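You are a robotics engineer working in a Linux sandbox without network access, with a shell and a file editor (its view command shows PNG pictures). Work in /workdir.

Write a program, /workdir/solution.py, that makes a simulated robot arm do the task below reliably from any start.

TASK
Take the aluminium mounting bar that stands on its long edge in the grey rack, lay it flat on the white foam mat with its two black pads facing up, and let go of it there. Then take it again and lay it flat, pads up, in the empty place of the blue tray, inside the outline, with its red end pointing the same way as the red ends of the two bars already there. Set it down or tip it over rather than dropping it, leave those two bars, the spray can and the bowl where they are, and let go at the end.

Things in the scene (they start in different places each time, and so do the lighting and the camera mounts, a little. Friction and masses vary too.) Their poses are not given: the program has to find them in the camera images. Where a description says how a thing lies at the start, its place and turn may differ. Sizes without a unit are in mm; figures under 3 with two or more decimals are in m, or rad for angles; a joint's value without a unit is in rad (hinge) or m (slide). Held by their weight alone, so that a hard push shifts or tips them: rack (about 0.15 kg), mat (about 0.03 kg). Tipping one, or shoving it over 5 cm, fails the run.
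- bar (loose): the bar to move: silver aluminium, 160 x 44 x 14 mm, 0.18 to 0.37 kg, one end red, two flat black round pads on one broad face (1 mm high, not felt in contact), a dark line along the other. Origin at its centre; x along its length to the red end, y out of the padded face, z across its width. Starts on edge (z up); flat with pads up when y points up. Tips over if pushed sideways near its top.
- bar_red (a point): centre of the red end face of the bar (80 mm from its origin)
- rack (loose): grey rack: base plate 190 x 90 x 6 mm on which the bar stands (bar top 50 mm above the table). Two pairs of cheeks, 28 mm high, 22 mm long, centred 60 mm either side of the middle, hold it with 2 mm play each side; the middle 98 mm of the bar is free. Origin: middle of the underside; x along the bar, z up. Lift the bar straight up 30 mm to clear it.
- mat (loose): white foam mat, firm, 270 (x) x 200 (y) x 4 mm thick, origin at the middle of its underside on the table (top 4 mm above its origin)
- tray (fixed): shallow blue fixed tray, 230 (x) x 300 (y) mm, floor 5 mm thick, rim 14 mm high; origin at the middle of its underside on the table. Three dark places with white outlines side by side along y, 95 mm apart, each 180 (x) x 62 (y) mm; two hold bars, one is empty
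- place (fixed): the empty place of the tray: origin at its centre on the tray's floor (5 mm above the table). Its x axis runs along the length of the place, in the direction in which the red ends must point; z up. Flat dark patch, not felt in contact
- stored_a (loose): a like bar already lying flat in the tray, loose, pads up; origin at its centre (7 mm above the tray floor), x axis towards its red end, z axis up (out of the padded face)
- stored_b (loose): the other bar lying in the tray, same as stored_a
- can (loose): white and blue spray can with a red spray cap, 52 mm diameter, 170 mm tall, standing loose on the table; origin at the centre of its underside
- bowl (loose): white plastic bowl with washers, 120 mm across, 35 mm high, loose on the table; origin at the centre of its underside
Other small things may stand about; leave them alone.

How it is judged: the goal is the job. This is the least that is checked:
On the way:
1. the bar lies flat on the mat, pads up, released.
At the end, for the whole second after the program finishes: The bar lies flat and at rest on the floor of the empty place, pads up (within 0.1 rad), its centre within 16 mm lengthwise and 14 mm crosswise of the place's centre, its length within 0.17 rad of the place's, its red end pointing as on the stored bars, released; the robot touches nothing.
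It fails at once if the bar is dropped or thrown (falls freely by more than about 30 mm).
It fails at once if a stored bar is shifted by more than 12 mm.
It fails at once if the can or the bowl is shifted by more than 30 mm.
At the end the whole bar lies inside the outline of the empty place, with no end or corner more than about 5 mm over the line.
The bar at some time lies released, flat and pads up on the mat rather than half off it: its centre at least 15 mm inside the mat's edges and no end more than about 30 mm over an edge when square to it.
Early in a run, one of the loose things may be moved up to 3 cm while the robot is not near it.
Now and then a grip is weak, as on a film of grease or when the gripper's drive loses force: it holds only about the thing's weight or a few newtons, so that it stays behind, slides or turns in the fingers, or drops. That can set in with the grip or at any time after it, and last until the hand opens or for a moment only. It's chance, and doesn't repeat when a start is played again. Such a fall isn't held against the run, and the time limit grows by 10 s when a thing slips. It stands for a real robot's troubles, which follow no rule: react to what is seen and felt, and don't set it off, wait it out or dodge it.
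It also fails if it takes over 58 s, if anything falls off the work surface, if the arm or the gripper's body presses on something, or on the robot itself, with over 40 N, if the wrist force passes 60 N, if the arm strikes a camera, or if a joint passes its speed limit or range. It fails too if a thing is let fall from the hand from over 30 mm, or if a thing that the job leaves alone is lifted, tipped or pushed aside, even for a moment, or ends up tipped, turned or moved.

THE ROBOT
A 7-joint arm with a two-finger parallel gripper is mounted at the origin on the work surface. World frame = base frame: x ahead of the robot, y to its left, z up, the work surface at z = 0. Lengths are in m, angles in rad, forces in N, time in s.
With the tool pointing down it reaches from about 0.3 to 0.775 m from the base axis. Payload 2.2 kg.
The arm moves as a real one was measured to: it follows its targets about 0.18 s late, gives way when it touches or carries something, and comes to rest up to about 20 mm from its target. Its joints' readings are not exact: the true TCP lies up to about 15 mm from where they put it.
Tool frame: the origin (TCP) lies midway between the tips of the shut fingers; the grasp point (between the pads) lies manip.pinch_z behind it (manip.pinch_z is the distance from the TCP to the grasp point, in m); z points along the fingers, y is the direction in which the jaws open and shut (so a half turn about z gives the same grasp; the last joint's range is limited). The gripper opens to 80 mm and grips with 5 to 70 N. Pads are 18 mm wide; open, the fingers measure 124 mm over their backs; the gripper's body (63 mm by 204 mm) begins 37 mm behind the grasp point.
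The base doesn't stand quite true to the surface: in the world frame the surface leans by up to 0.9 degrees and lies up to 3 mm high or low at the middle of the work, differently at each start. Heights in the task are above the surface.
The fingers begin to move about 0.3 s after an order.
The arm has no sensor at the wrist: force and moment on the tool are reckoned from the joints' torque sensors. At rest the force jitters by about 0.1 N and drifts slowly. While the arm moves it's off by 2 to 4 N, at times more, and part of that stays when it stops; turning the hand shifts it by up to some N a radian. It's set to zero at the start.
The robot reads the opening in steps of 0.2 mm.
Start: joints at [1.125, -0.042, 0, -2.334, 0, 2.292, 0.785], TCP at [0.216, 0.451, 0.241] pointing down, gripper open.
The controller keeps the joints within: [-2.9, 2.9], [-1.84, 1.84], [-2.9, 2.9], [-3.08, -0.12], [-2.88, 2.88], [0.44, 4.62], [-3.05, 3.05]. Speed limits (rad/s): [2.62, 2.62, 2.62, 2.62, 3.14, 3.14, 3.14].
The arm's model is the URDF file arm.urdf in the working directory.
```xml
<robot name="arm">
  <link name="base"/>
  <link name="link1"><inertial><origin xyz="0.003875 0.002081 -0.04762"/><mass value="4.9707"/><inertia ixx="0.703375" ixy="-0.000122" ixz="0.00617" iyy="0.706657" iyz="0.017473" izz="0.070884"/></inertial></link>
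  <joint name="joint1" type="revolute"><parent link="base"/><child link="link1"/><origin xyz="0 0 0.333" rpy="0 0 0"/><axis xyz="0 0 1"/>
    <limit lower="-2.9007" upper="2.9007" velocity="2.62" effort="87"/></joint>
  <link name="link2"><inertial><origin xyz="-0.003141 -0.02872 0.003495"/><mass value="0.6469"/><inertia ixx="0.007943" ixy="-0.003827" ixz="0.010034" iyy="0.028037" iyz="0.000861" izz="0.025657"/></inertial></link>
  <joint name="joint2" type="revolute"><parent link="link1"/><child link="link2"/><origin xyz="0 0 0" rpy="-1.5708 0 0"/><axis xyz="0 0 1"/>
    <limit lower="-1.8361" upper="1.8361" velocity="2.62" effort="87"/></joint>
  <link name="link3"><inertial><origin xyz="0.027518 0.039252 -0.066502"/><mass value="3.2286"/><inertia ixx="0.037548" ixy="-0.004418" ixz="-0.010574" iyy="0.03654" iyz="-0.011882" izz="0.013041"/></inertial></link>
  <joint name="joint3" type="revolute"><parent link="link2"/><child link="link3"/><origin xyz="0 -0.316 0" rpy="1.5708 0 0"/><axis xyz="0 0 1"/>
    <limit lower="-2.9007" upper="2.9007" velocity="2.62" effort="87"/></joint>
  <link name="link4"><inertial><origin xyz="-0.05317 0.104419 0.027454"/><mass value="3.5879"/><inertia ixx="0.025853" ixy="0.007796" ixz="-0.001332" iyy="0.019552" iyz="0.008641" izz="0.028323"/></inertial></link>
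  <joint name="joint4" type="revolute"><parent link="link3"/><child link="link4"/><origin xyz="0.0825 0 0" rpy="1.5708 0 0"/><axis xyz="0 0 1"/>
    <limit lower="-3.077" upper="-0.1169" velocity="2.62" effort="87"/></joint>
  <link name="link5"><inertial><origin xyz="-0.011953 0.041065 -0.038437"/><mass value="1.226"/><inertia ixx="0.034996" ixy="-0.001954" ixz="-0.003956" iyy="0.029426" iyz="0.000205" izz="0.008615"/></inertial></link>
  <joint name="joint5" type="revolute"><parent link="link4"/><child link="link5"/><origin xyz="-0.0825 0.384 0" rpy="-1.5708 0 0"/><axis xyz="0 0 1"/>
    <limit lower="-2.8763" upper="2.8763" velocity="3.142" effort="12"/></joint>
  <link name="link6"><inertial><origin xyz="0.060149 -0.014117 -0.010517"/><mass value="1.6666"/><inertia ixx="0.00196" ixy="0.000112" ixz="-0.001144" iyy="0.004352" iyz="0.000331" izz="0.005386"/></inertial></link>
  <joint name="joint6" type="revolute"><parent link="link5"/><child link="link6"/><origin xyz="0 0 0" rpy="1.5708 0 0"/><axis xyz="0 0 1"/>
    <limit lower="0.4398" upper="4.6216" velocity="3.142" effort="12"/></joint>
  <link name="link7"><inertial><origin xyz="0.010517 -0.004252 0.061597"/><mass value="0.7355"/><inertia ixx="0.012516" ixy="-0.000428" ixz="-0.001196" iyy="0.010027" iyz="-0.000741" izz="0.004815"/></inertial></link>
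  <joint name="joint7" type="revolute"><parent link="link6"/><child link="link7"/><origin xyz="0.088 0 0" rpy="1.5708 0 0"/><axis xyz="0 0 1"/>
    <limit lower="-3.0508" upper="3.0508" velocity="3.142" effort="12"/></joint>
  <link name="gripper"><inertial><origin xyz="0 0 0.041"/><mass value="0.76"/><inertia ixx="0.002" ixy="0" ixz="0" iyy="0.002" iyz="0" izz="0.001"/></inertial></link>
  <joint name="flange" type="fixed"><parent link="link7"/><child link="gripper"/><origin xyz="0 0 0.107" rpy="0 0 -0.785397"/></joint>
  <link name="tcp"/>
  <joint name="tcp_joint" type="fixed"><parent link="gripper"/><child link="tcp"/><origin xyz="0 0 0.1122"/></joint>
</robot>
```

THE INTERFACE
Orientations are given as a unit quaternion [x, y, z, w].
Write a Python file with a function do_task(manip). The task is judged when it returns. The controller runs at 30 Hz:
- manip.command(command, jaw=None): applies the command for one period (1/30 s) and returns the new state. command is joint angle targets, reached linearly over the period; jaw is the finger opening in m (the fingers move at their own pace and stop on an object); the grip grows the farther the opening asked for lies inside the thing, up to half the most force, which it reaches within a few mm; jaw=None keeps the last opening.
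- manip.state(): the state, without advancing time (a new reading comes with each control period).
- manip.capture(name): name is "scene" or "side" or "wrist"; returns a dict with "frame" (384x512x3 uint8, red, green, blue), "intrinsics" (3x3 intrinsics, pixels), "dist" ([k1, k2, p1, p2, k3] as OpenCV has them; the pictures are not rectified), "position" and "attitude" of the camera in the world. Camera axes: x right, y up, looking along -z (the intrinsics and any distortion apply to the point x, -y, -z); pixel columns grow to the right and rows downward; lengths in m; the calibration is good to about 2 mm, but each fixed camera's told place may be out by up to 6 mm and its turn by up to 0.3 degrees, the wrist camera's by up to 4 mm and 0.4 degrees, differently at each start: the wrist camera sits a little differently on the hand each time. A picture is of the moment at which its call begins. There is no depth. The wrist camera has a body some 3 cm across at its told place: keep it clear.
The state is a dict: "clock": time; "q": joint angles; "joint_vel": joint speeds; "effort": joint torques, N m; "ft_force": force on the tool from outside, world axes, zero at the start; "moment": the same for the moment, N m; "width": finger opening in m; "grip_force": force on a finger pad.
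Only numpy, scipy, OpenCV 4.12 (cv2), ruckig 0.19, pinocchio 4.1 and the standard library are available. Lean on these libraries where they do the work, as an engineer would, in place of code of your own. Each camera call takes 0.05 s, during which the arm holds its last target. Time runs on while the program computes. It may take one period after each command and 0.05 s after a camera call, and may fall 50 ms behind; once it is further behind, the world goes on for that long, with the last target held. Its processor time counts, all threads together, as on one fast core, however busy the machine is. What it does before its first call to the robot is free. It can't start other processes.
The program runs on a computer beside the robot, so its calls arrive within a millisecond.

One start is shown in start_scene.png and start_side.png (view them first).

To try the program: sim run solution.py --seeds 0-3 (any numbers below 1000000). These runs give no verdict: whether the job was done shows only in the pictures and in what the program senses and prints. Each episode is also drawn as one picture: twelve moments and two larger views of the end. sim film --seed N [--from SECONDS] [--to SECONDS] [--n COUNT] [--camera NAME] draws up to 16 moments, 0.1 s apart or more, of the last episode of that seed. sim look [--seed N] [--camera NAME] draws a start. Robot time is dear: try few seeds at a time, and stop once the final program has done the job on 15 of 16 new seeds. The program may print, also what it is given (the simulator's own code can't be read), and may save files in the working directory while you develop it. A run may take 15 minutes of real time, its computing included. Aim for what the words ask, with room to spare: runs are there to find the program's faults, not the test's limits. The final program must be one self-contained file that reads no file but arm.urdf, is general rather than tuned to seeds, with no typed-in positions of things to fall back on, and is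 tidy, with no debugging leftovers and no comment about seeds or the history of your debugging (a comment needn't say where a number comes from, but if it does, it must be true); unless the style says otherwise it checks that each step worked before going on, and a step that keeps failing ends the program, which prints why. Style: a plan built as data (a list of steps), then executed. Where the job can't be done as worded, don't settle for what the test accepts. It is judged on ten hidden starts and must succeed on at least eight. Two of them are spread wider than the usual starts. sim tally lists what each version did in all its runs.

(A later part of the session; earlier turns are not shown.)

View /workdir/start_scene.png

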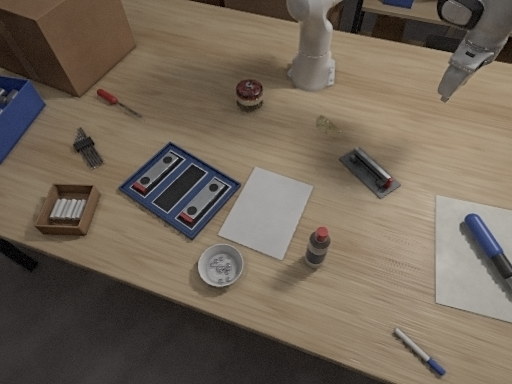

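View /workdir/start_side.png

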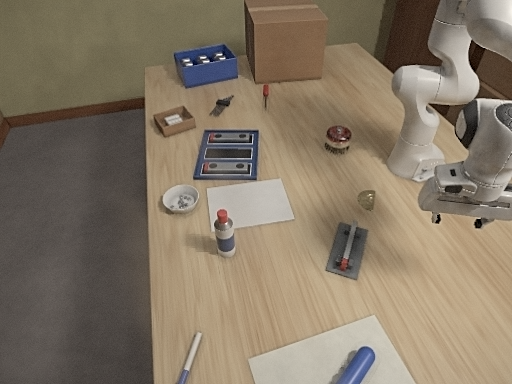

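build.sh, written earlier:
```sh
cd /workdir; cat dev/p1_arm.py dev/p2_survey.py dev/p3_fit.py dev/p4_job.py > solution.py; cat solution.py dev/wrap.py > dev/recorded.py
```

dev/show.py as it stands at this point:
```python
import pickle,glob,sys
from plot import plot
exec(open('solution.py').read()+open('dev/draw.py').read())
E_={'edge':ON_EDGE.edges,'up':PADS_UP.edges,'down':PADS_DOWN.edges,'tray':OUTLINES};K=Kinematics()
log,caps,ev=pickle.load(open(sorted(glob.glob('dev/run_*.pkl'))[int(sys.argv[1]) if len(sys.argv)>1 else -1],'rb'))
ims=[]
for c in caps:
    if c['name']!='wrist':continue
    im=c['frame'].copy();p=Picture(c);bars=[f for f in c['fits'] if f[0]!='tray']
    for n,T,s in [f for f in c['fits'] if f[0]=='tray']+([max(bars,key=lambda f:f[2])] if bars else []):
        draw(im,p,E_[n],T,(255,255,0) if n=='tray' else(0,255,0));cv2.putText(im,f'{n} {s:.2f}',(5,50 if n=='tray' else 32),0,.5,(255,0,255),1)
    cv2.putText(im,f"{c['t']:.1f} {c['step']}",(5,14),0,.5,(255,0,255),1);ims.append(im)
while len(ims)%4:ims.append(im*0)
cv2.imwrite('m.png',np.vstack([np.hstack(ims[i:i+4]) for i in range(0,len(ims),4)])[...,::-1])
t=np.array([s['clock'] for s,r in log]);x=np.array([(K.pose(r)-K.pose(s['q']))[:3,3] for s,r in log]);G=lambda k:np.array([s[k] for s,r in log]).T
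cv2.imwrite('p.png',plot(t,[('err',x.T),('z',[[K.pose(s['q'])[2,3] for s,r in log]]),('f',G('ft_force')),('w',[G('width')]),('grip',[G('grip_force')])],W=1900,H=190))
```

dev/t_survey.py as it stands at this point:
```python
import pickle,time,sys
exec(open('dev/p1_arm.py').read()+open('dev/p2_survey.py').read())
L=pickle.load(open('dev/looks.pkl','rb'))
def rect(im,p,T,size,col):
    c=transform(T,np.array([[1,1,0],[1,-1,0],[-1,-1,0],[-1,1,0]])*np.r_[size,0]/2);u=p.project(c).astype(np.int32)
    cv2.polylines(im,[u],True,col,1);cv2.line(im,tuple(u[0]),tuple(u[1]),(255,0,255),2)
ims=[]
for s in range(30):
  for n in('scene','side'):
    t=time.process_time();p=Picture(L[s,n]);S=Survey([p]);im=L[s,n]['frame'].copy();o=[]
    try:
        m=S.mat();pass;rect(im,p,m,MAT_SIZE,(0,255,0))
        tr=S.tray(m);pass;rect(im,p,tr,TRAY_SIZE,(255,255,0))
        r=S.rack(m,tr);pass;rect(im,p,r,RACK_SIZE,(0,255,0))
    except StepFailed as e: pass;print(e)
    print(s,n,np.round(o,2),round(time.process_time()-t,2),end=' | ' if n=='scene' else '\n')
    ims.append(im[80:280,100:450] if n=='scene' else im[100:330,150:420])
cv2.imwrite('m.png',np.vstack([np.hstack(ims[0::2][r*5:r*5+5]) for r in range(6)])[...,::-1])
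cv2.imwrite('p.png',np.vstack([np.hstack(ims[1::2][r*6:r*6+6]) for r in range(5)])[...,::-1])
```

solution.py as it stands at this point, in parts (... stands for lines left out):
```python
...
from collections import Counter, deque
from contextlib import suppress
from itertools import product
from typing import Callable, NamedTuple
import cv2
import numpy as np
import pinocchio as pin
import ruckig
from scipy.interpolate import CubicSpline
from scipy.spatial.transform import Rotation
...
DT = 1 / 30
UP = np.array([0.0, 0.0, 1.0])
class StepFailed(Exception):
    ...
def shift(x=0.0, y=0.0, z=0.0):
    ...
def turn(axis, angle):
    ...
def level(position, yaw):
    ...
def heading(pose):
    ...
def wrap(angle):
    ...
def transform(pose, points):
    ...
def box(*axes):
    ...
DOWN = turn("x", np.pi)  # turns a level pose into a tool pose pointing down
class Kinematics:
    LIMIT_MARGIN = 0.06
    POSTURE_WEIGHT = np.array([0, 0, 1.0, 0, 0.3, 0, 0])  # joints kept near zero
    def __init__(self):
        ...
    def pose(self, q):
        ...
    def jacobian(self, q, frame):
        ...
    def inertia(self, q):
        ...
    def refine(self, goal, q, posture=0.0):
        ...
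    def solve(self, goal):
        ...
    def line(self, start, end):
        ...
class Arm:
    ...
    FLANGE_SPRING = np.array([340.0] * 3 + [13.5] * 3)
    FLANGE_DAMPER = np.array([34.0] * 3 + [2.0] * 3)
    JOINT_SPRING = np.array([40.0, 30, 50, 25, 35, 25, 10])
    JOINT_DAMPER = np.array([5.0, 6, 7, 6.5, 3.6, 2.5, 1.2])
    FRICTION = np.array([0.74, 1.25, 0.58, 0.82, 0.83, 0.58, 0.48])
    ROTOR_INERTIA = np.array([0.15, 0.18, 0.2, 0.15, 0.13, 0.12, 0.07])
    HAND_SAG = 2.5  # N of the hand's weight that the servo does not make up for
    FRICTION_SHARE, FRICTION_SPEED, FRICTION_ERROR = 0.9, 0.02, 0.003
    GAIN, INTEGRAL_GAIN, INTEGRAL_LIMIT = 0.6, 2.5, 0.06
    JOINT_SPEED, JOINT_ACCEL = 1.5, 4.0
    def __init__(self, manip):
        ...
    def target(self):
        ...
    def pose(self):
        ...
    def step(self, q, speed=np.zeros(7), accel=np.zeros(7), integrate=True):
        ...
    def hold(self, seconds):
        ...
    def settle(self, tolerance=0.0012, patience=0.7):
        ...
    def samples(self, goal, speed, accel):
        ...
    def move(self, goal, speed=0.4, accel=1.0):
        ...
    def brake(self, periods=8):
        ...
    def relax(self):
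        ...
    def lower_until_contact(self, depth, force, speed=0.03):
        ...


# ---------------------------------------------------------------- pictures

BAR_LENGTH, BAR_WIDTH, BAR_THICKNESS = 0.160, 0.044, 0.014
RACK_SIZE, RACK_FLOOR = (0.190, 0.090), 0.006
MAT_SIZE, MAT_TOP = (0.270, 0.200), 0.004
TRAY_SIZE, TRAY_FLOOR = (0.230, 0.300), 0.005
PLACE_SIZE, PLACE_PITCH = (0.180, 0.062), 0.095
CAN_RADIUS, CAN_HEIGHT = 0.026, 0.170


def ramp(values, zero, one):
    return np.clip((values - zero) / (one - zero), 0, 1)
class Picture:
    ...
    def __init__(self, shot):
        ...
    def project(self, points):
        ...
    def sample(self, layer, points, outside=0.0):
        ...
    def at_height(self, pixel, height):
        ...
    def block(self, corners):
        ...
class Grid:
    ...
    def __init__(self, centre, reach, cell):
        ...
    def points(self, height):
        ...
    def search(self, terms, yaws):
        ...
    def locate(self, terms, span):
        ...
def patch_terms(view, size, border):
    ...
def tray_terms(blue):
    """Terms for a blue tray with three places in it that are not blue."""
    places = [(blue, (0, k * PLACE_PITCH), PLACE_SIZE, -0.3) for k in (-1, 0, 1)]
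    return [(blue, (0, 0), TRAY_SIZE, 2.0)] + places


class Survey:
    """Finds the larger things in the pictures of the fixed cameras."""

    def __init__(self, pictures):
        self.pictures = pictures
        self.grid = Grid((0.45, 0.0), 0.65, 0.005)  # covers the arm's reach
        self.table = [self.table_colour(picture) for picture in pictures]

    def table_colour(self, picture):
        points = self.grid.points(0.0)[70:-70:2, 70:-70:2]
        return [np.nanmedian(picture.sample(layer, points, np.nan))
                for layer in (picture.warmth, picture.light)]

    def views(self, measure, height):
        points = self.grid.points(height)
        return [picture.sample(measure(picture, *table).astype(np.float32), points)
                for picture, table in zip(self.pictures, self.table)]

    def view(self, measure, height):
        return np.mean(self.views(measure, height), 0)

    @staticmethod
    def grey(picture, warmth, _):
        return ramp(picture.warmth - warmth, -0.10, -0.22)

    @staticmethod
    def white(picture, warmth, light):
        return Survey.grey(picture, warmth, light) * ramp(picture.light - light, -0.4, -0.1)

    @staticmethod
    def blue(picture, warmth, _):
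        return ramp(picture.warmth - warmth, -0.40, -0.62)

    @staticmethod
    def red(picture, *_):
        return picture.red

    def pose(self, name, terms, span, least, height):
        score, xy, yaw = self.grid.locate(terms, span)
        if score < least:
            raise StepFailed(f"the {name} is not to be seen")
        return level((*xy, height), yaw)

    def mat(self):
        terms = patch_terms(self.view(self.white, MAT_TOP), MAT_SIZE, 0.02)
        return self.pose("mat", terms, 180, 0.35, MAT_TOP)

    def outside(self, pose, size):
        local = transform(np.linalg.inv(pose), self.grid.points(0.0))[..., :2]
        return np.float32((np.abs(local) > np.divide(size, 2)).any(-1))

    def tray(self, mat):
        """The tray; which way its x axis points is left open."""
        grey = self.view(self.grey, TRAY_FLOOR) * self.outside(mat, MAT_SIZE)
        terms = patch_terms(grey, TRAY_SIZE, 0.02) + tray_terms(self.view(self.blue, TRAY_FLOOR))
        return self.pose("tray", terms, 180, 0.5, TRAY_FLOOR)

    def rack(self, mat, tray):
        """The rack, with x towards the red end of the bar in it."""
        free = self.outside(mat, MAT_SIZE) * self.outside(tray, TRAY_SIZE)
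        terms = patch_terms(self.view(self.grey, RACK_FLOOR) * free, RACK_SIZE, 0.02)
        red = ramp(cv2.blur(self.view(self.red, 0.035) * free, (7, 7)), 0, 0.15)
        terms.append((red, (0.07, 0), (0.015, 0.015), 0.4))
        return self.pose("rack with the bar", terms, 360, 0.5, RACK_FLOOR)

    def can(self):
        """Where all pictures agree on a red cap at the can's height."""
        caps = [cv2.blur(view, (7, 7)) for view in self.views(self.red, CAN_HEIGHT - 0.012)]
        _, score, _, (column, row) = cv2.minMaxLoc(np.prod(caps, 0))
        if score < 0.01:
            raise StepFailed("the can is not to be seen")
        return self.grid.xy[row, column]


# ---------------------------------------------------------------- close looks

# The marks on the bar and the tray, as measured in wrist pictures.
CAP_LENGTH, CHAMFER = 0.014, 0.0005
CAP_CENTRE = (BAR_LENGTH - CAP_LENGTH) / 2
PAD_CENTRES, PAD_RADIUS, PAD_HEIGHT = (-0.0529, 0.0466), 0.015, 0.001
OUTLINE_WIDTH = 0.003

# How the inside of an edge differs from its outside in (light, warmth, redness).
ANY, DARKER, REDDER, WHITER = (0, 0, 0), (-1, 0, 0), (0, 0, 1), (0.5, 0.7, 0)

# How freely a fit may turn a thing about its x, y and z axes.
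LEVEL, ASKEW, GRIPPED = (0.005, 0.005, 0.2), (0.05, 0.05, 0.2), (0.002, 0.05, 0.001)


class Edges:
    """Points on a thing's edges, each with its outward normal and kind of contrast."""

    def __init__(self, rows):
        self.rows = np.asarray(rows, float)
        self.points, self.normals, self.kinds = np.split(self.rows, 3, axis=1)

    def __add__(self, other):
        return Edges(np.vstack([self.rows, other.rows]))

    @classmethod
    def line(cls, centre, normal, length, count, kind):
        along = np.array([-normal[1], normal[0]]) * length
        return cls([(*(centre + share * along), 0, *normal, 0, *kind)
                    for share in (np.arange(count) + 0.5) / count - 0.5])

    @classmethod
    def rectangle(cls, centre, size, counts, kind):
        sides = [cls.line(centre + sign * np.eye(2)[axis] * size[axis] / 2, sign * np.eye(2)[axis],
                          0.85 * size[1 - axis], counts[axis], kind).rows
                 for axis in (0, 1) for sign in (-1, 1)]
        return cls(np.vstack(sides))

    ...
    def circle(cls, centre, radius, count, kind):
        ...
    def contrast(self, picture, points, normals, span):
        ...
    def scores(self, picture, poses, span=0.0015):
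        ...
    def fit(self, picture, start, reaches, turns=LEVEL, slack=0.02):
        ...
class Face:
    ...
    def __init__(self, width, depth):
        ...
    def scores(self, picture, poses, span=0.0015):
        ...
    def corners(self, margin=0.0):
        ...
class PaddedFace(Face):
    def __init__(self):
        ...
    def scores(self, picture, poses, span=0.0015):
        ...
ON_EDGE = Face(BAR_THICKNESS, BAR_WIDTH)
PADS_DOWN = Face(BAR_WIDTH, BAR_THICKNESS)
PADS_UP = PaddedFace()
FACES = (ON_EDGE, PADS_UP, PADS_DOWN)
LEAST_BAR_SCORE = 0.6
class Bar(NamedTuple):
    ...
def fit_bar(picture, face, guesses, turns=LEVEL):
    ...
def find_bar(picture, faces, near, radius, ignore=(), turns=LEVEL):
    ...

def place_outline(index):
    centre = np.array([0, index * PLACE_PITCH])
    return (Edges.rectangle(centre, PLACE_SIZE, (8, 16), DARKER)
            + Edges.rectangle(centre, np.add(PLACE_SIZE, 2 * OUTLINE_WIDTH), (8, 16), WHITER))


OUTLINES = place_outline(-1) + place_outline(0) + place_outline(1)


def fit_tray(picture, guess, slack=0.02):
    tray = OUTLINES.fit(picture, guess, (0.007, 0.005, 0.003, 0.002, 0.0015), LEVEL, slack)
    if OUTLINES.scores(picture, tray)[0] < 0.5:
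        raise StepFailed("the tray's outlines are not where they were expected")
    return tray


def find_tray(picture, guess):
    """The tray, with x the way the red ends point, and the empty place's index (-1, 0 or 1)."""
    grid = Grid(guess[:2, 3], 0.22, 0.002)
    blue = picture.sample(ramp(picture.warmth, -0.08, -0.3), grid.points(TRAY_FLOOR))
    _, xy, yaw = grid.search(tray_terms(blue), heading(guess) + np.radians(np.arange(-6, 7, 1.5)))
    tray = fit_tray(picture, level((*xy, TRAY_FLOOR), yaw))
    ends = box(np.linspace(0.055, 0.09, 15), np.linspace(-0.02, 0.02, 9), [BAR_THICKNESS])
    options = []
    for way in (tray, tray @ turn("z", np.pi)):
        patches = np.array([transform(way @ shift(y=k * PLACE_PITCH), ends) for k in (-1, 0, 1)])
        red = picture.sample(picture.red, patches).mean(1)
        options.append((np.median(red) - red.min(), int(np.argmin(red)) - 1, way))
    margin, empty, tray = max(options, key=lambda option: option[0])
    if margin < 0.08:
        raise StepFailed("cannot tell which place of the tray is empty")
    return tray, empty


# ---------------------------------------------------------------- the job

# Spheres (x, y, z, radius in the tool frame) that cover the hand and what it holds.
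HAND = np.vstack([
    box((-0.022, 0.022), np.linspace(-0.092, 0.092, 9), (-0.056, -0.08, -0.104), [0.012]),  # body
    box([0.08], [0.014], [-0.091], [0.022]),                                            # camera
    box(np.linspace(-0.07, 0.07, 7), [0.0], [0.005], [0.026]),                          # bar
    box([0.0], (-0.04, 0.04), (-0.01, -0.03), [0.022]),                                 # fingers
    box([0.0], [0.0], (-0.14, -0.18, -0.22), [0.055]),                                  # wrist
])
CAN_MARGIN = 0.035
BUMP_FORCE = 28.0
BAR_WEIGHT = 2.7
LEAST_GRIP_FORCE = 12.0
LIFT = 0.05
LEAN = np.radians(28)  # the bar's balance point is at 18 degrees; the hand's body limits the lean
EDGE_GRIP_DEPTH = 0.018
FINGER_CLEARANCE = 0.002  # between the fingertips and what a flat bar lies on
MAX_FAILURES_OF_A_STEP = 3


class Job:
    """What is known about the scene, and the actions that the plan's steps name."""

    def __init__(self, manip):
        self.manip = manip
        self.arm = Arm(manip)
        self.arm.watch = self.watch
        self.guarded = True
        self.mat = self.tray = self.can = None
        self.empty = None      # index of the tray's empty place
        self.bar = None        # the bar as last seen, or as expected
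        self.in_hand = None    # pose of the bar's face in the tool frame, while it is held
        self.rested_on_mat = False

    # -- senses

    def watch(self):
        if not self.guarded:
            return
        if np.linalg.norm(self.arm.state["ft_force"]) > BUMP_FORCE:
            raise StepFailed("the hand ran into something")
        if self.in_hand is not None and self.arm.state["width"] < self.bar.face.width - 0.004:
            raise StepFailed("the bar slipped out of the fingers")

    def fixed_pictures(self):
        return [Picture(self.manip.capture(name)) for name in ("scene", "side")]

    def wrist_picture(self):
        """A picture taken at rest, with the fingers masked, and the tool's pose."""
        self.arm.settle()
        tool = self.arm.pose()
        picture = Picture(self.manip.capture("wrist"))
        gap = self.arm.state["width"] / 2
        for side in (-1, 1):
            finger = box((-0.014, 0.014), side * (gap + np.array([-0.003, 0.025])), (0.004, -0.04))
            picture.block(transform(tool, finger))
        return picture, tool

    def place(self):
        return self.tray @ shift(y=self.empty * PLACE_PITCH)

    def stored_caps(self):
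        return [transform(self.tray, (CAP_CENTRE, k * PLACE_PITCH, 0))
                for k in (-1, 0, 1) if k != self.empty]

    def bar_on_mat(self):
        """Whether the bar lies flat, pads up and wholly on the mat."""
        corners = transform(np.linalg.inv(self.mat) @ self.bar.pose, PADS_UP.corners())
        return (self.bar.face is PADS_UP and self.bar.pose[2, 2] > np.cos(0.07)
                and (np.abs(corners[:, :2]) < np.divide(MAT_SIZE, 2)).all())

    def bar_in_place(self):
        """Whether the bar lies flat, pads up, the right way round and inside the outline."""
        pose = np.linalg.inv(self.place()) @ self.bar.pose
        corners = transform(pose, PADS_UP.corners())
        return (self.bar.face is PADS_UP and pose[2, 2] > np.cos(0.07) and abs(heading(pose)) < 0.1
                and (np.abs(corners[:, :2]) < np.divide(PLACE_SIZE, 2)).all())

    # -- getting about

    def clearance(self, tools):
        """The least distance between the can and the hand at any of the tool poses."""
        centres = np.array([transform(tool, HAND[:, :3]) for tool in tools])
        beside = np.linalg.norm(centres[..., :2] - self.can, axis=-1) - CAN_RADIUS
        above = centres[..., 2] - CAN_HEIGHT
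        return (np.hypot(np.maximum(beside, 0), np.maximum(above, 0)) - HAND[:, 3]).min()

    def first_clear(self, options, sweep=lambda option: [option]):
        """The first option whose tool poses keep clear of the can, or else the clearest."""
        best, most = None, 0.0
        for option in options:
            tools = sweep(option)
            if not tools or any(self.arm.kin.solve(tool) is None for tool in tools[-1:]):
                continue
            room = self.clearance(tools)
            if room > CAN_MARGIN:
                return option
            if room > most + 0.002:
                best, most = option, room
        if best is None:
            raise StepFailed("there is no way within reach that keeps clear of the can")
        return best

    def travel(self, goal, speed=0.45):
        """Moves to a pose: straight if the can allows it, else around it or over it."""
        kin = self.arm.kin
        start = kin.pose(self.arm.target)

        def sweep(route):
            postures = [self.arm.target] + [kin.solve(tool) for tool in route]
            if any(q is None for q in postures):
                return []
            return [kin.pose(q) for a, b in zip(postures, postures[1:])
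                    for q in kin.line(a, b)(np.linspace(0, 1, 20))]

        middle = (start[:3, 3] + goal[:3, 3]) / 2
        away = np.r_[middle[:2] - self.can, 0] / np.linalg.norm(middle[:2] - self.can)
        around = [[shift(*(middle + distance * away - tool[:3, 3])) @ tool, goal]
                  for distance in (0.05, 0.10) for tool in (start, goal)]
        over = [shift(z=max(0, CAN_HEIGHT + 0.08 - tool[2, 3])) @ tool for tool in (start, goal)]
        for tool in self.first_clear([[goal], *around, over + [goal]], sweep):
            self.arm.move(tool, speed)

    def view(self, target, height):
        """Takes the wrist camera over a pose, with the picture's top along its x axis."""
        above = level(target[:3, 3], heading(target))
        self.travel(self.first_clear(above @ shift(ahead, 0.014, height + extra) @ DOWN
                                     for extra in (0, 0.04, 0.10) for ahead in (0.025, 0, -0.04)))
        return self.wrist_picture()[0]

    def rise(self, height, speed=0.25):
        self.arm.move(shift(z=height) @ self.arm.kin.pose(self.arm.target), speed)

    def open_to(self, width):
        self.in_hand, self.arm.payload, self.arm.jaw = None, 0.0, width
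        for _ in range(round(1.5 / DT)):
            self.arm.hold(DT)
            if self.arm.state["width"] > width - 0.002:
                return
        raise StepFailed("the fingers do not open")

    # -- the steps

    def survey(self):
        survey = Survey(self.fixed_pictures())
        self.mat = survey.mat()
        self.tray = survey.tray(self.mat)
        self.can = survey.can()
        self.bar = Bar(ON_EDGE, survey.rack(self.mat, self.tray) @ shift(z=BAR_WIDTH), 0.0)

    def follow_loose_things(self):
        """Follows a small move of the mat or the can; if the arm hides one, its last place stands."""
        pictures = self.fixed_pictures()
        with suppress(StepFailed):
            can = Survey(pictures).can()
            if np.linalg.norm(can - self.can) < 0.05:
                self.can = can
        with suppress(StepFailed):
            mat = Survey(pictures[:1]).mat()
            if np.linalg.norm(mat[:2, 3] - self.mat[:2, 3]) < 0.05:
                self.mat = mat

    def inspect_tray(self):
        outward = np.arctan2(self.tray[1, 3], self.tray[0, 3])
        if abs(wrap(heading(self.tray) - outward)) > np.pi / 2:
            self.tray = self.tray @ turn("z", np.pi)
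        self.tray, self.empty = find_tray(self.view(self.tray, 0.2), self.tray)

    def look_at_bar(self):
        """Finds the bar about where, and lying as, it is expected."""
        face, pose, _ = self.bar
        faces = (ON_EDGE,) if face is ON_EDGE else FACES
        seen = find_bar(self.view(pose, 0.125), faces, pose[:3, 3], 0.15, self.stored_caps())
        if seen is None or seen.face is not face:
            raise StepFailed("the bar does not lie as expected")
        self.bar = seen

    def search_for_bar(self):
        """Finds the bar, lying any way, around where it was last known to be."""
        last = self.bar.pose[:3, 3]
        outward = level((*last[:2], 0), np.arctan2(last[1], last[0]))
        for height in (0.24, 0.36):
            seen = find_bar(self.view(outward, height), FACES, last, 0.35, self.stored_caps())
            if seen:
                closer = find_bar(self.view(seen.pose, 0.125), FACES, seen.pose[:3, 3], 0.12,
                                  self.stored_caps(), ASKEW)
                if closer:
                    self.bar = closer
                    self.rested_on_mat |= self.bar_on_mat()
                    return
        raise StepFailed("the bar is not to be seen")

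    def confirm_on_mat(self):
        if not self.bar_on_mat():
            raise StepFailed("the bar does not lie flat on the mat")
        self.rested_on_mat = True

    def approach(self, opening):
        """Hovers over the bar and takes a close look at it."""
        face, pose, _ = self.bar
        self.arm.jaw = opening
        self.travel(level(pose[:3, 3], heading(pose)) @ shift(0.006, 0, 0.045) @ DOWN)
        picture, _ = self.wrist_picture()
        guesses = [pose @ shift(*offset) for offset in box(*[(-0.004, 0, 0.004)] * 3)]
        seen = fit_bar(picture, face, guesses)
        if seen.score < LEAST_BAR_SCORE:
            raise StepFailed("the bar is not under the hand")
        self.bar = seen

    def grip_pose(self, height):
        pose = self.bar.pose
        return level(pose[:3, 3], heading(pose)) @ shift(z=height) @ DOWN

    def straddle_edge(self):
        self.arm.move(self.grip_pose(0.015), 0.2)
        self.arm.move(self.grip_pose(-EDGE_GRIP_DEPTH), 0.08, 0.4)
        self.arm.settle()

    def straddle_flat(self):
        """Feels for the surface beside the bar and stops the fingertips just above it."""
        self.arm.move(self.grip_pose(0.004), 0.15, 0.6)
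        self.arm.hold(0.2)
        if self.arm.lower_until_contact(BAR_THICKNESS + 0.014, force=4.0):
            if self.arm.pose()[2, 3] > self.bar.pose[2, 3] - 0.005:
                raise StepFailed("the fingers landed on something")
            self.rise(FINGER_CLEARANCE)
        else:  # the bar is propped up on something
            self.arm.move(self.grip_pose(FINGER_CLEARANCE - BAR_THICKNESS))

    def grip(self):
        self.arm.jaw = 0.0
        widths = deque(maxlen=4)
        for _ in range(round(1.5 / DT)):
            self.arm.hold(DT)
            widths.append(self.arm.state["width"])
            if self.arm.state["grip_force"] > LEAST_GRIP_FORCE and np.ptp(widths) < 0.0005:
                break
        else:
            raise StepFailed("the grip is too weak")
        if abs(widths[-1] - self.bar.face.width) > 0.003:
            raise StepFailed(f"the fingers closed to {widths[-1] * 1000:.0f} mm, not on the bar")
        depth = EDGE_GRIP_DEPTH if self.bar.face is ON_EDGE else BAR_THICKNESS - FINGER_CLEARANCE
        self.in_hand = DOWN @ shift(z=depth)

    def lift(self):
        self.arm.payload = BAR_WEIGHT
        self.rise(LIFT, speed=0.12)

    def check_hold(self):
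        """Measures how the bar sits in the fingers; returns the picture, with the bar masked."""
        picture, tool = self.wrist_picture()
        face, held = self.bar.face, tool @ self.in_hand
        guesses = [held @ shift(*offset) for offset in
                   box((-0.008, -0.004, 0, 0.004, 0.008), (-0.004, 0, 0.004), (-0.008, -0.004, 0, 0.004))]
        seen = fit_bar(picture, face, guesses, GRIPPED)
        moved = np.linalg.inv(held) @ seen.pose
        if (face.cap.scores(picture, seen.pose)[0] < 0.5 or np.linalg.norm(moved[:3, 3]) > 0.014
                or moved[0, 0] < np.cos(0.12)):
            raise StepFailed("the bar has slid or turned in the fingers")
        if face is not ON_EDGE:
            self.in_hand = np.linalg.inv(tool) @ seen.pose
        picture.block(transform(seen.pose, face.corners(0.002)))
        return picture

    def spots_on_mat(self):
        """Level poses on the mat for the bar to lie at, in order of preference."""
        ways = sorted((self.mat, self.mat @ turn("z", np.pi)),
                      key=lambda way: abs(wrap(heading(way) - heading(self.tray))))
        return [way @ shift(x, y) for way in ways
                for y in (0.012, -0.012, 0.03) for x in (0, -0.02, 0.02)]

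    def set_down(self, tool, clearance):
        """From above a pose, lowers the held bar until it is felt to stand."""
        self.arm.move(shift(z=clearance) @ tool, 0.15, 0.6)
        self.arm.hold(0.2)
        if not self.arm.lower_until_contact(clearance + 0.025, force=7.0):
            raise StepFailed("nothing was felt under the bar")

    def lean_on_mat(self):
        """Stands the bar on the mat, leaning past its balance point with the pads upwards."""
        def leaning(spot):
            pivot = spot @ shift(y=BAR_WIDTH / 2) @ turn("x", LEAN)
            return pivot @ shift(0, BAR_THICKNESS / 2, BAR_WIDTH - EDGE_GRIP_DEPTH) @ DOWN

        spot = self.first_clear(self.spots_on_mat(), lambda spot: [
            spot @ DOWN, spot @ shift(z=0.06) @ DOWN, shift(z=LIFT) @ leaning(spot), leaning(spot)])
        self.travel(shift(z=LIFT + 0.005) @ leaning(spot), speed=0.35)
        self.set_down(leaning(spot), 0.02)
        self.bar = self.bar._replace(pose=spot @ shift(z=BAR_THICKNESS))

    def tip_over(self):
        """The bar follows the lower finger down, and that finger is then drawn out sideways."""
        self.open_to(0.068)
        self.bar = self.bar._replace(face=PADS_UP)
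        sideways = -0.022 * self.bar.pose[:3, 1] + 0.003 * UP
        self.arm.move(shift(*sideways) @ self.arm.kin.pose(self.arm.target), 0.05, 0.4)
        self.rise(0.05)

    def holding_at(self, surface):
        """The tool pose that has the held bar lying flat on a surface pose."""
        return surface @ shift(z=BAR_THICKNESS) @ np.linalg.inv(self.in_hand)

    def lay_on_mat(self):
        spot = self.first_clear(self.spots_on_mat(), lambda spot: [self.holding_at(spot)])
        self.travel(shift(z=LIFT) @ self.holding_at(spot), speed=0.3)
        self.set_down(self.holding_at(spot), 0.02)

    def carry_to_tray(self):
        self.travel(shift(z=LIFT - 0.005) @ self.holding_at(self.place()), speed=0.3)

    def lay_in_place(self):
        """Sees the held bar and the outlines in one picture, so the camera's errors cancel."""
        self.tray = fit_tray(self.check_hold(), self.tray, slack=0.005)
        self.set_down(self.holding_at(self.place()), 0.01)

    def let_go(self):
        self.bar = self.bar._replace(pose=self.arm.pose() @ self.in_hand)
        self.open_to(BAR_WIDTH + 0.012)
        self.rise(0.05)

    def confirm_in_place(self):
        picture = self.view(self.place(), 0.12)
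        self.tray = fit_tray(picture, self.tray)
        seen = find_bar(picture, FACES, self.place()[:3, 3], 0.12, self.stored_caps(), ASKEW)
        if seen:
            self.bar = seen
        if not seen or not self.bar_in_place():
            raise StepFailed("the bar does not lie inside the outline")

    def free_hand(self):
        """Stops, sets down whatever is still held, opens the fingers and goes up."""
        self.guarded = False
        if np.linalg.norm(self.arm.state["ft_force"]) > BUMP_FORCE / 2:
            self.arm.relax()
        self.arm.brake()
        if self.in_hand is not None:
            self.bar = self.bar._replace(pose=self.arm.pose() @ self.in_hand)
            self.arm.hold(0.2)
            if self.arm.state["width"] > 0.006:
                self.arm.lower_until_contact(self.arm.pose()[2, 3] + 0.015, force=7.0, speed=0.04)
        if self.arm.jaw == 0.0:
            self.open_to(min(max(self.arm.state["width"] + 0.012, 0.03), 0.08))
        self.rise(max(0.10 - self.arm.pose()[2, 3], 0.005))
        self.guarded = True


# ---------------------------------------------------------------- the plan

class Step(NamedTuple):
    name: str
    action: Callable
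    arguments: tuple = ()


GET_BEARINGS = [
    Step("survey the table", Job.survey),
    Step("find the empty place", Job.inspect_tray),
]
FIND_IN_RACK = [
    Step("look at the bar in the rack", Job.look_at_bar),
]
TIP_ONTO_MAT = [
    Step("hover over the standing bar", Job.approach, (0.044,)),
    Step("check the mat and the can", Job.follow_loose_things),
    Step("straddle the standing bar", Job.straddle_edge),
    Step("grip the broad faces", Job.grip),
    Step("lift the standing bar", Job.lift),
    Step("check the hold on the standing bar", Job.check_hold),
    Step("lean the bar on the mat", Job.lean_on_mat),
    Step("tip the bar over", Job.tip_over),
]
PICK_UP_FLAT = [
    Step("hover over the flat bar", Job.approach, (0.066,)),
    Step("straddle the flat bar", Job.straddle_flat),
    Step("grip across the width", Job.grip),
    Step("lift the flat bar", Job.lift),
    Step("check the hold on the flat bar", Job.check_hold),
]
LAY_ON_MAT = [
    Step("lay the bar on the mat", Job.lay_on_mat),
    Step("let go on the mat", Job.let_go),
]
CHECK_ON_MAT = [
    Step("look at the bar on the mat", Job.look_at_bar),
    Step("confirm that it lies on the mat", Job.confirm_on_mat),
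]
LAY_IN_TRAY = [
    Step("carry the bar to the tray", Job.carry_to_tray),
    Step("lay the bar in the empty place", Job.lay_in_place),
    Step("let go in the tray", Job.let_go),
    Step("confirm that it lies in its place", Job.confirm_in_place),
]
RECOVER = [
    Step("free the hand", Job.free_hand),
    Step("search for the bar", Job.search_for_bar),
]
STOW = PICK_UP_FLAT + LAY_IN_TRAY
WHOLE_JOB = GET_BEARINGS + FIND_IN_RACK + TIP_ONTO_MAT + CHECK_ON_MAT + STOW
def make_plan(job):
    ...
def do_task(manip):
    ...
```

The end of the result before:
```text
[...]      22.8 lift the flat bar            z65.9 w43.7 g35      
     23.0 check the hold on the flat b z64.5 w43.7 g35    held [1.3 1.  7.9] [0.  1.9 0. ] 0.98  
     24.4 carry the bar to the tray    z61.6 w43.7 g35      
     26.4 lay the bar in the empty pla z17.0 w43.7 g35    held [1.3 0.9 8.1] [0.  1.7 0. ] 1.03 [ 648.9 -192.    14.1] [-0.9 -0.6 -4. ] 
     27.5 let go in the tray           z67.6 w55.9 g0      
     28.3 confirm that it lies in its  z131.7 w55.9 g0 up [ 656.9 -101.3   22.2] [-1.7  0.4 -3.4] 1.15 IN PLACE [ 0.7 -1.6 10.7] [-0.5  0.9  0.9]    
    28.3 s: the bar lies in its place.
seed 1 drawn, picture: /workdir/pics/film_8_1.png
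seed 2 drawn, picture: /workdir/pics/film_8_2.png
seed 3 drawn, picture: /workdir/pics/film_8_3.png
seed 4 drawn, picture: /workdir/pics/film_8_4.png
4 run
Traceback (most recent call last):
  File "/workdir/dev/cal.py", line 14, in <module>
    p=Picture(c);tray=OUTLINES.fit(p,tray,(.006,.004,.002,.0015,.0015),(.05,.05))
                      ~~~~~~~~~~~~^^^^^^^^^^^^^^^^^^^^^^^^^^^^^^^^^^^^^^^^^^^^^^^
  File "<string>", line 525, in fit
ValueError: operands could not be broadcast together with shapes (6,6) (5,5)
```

```bash
cd /workdir; cat > dev/show2.py <<'E'
import pickle,glob,sys
exec(open('solution.py').read()+open('dev/draw.py').read())
E_={'edge':ON_EDGE.edges,'up':PADS_UP.edges,'down':PADS_DOWN.edges,'tray':OUTLINES}
ims=[]
for f in sorted(glob.glob('dev/run_*.pkl'))[-int(sys.argv[1]):]:
  log,caps,ev=pickle.load(open(f,'rb'))
  for c in caps:
    if c['name']!='wrist' or not any(k in c['step'] for k in sys.argv[2:]):continue
    im=c['frame'].copy();p=Picture(c);bars=[f for f in c['fits'] if f[0]!='tray']
    for n,T,s in [f for f in c['fits'] if f[0]=='tray']+([max(bars,key=lambda f:f[2])] if bars else []):
        draw(im,p,E_[n],T,(255,255,0) if n=='tray' else(0,255,0));cv2.putText(im,f'{n} {s:.2f}',(5,50 if n=='tray' else 32),0,.5,(255,0,255),1)
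    cv2.putText(im,f"{c['t']:.1f} {c['step']}",(5,14),0,.5,(255,0,255),1);ims.append(im)
while len(ims)%4:ims.append(im*0)
cv2.imwrite('m.png',np.vstack([np.hstack(ims[i:i+4]) for i in range(0,len(ims),4)])[...,::-1])
E
python3 dev/show2.py 4 "find the e" "hold on the" "lay the bar"
```

View /workdir/m.png

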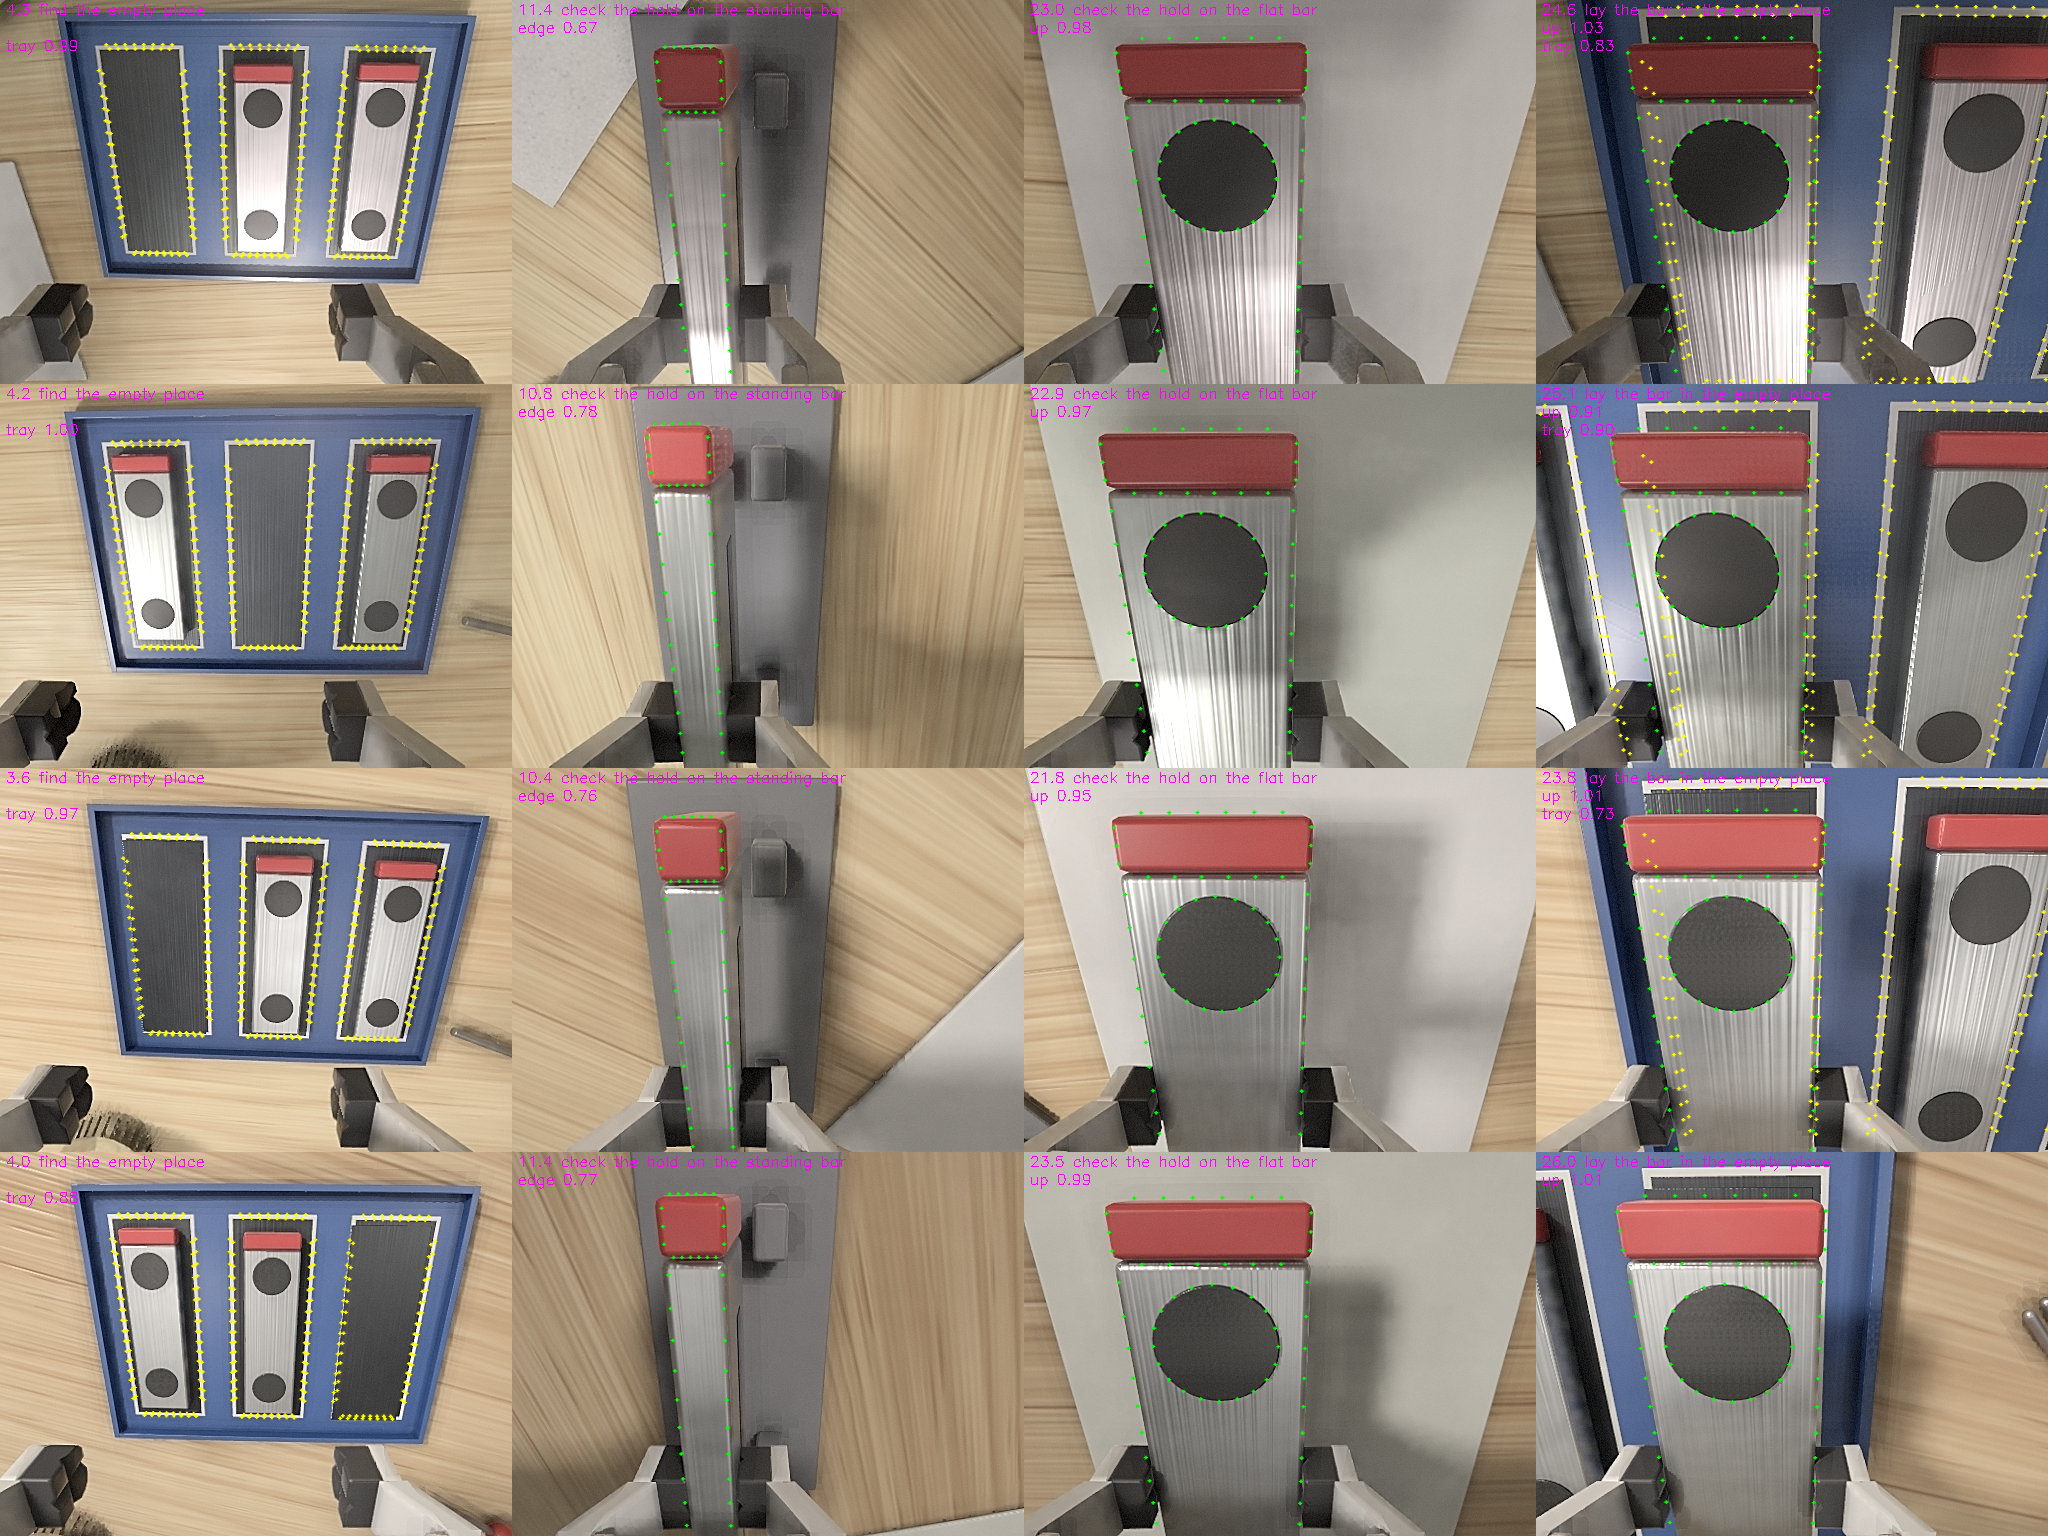

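```bash
cd /workdir; python3 - <<'E'
s=open('dev/p3_fit.py').read()
s=s.replace("CHAMFER = 0.014,","CHAMFER = 0.012,").replace("(-0.0529, 0.0466)","(-0.0514, 0.0481)")
s=s.replace("ANY, DARKER, REDDER, WHITER = (0, 0, 0), (-1, 0, 0), (0, 0, 1), (0.5, 0.7, 0)","ANY, DARKER, WHITER = (0, 0, 0), (-1, 0, 0), (0.5, 0.7, 0)\nREDDER, BLUER = (0, 0, 1), (0, -1, 0)")
s=s.replace('''    @classmethod
    def line(''','''    def raised(self, height):
        return Edges(np.c_[self.points + height * UP, self.normals, self.kinds])

    @classmethod
    def line(''')
s=s.replace("OUTLINES = place_outline(-1) + place_outline(0) + place_outline(1)","""RIM = Edges.rectangle(np.zeros(2), TRAY_SIZE, (20, 24), BLUER).raised(TRAY_RIM - TRAY_FLOOR)
OUTLINES = place_outline(-1) + place_outline(0) + place_outline(1) + RIM""").replace("tray)[0] < 0.5","tray)[0] < 0.4")
open('dev/p3_fit.py','w').write(s)
s=open('dev/p2_survey.py').read()
s=s.replace("TRAY_SIZE, TRAY_FLOOR = (0.230, 0.300), 0.005","TRAY_SIZE, TRAY_FLOOR, TRAY_RIM = (0.230, 0.300), 0.005, 0.014")
open('dev/p2_survey.py','w').write(s)
E
sh dev/build.sh; cat > dev/t2.py <<'E'
import pickle,glob,sys
exec(open('solution.py').read()+open('dev/draw.py').read());K=Kinematics();ims=[]
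for f in sorted(glob.glob('dev/run_*.pkl')):
    log,caps,ev=pickle.load(open(f,'rb'));print(f)
    fx=[Picture(c) for c in caps if c['name']!='wrist']
    for ps in(fx[:2],fx[:1],fx[1:2],fx[2:3],fx[2:4]): m=Survey(ps).mat();print((m[:2,3]*1e3).round(),round(np.degrees(heading(m))),end=' | ')
    print();S=Survey(fx[:1]);S2=Survey(fx[2:3]);ims.append(np.vstack([s.view(s.white,.004)[70:230,110:220] for s in(S,Survey(fx[1:2]),S2)]))
    for c in caps:
        if c['name']!='wrist':continue
        p=Picture(c);tool=K.pose(c['q'])
        if c['step'].startswith('find the e'): tray=fit_tray(p,c['fits'][0][1]);print(' tray',desc(tray),OUTLINES.scores(p,tray))
        if c['step'].startswith(('check the hold','lay the bar in')):
            face=ON_EDGE if 'standing' in c['step'] else PADS_UP
            held=tool@DOWN@shift(z=.018 if face is ON_EDGE else .012)
            g=[held @ shift(*o) for o in box((-0.008, -0.004, 0, 0.004, 0.008), (-0.004, 0, 0.004), (-0.008, -0.004, 0, 0.004))]
            b=fit_bar(p,face,g,GRIPPED);L=np.linalg.inv(held)@b.pose;print(' ',NAME[face],desc(L),'cap',((transform(L,(.074,0,0))-(.074,0,0))*1e3).round(1),round(b.score,2),face.cap.scores(p,b.pose))
            if 'lay' in c['step']:
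                p.block(transform(b.pose,face.corners(.002)));T=fit_tray(p,tray,.005);print(' tray',desc(T),OUTLINES.scores(p,T))
cv2.imwrite('m.png',cv2.resize(np.hstack(ims)*255,None,fx=2.5,fy=2.5,interpolation=0))
E
python3 dev/t2.py
```

View /workdir/m.png

```text
dev/run_1799215993.89.pkl
[617. 158.] 174 | [617. 153.] 174 | [622. 158.] 174 | [620. 138.] 174 | [620. 138.] 174 | 
 tray [ 550.2 -177.1   13.7] [ -0.4  -0.8 -10.9] [0.98478145]
  edge [-0.1 -2.2  5.2] [ 0.  -0.7  0. ] cap [-0.1 -2.2  6.1] 0.78 [1.]
  up [ 0.6 -0.9 -0.9] [0. 2. 0.] cap [ 0.6 -0.8 -3.5] 0.94 [1.]
  up [ 0.7 -1.5 -2.8] [-0.  -1.2  0. ] cap [ 0.7 -1.5 -1.2] 1.03 [1.]
 tray [ 548.9 -173.8   13.2] [ -0.   -1.3 -10.6] [0.67827717]
dev/run_1799216176.75.pkl
[500. 145.] 0 | [495. 145.] 0 | [505. 145.] 0 | [510. 135.] 0 | [515. 135.] 0 | 
 tray [ 647.8 -197.9   12.1] [-1.3 -0.3 -4.3] [0.98743564]
  edge [-1.3  1.9 -3.4] [-0.  -0.1 -0. ] cap [-1.3  1.8 -3.2] 0.75 [1.]
  up [-0.2  0.9 -5.8] [-0.  -0.4 -0. ] cap [-0.2  0.9 -5.3] 1.0 [1.]
  up [-0.2  1.  -5.8] [-0.  -0.5 -0. ] cap [-0.2  0.9 -5.2] 1.03 [1.]
 tray [ 649.4 -193.8   10.3] [-2.8 -0.4 -4. ] [0.68283896]
dev/run_1799216177.61.pkl
[575.  70.] 0 | [580.  70.] 0 | [575.  70.] 0 | [600.  60.] 0 | [600.  60.] 0 | 
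 tray [ 476.1 -345.4   14.2] [-1.3  0.2 -1.4] [0.99563783]
  edge [ 0.4  4.7 -5.9] [0.  0.7 0. ] cap [ 0.4  4.7 -6.9] 0.77 [1.]
  up [-1.4  3.  -0.7] [-0.   0.4  0. ] cap [-1.4  3.1 -1.2] 0.94 [1.]
  up [-1.4  2.9 -1.1] [-0.  -0.1 -0. ] cap [-1.4  2.9 -1. ] 1.02 [1.]
 tray [ 475.8 -341.2   13.3] [-1.6  0.1 -1.1] [0.79776386]
dev/run_1799216178.70.pkl
[570.  67.] -4 | [565.  67.] -4 | [575.  71.] -4 | [579.  77.] -6 | [579.  77.] -6 | 
 tray [ 474.  -347.9    7.5] [-0.7 -0.7  4.5] [0.9207923]
  edge [-0.8 -1.   5.1] [0.  0.6 0. ] cap [-0.8 -1.   4.4] 0.77 [1.]
  up [-1.2 -0.1 -1. ] [-0.   0.1  0. ] cap [-1.2 -0.1 -1.1] 0.99 [1.]
  up [-0.9 -0.3 -0.2] [ 0.  -0.1  0. ] cap [-0.9 -0.2 -0. ] 1.02 [1.]
 tray [ 476.3 -342.9    4.4] [-2.3 -0.7  4.9] [0.76563014]
dev/run_1799216200.71.pkl
[530. 115.] 0 | [530. 115.] 0 | [525. 120.] 0 | [550. 105.] 0 | [550. 105.] 0 | 
 tray [ 540.1 -338.3    8.9] [-1.5 -0.9 15.8] [0.8847288]
  edge [ 0.   1.1 -1.9] [-0.   0.2 -0. ] cap [ 0.   1.1 -2.2] 0.8 [1.]
  up [-1.3  0.2  1.9] [-0.   0.6  0. ] cap [-1.3  0.2  1.2] 1.0 [1.]
  up [-1.3 -0.2  0.9] [-0.  -1.5  0. ] cap [-1.3 -0.1  2.9] 1.01 [1.]
 tray [ 537.8 -335.1    5.6] [-1.7 -1.3 15.8] [0.52304965]
[ WARN:0@7.303] global loadsave.cpp:1063 imwrite_ Unsupported depth image for selected encoder is fallbacked to CV_8U.
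```

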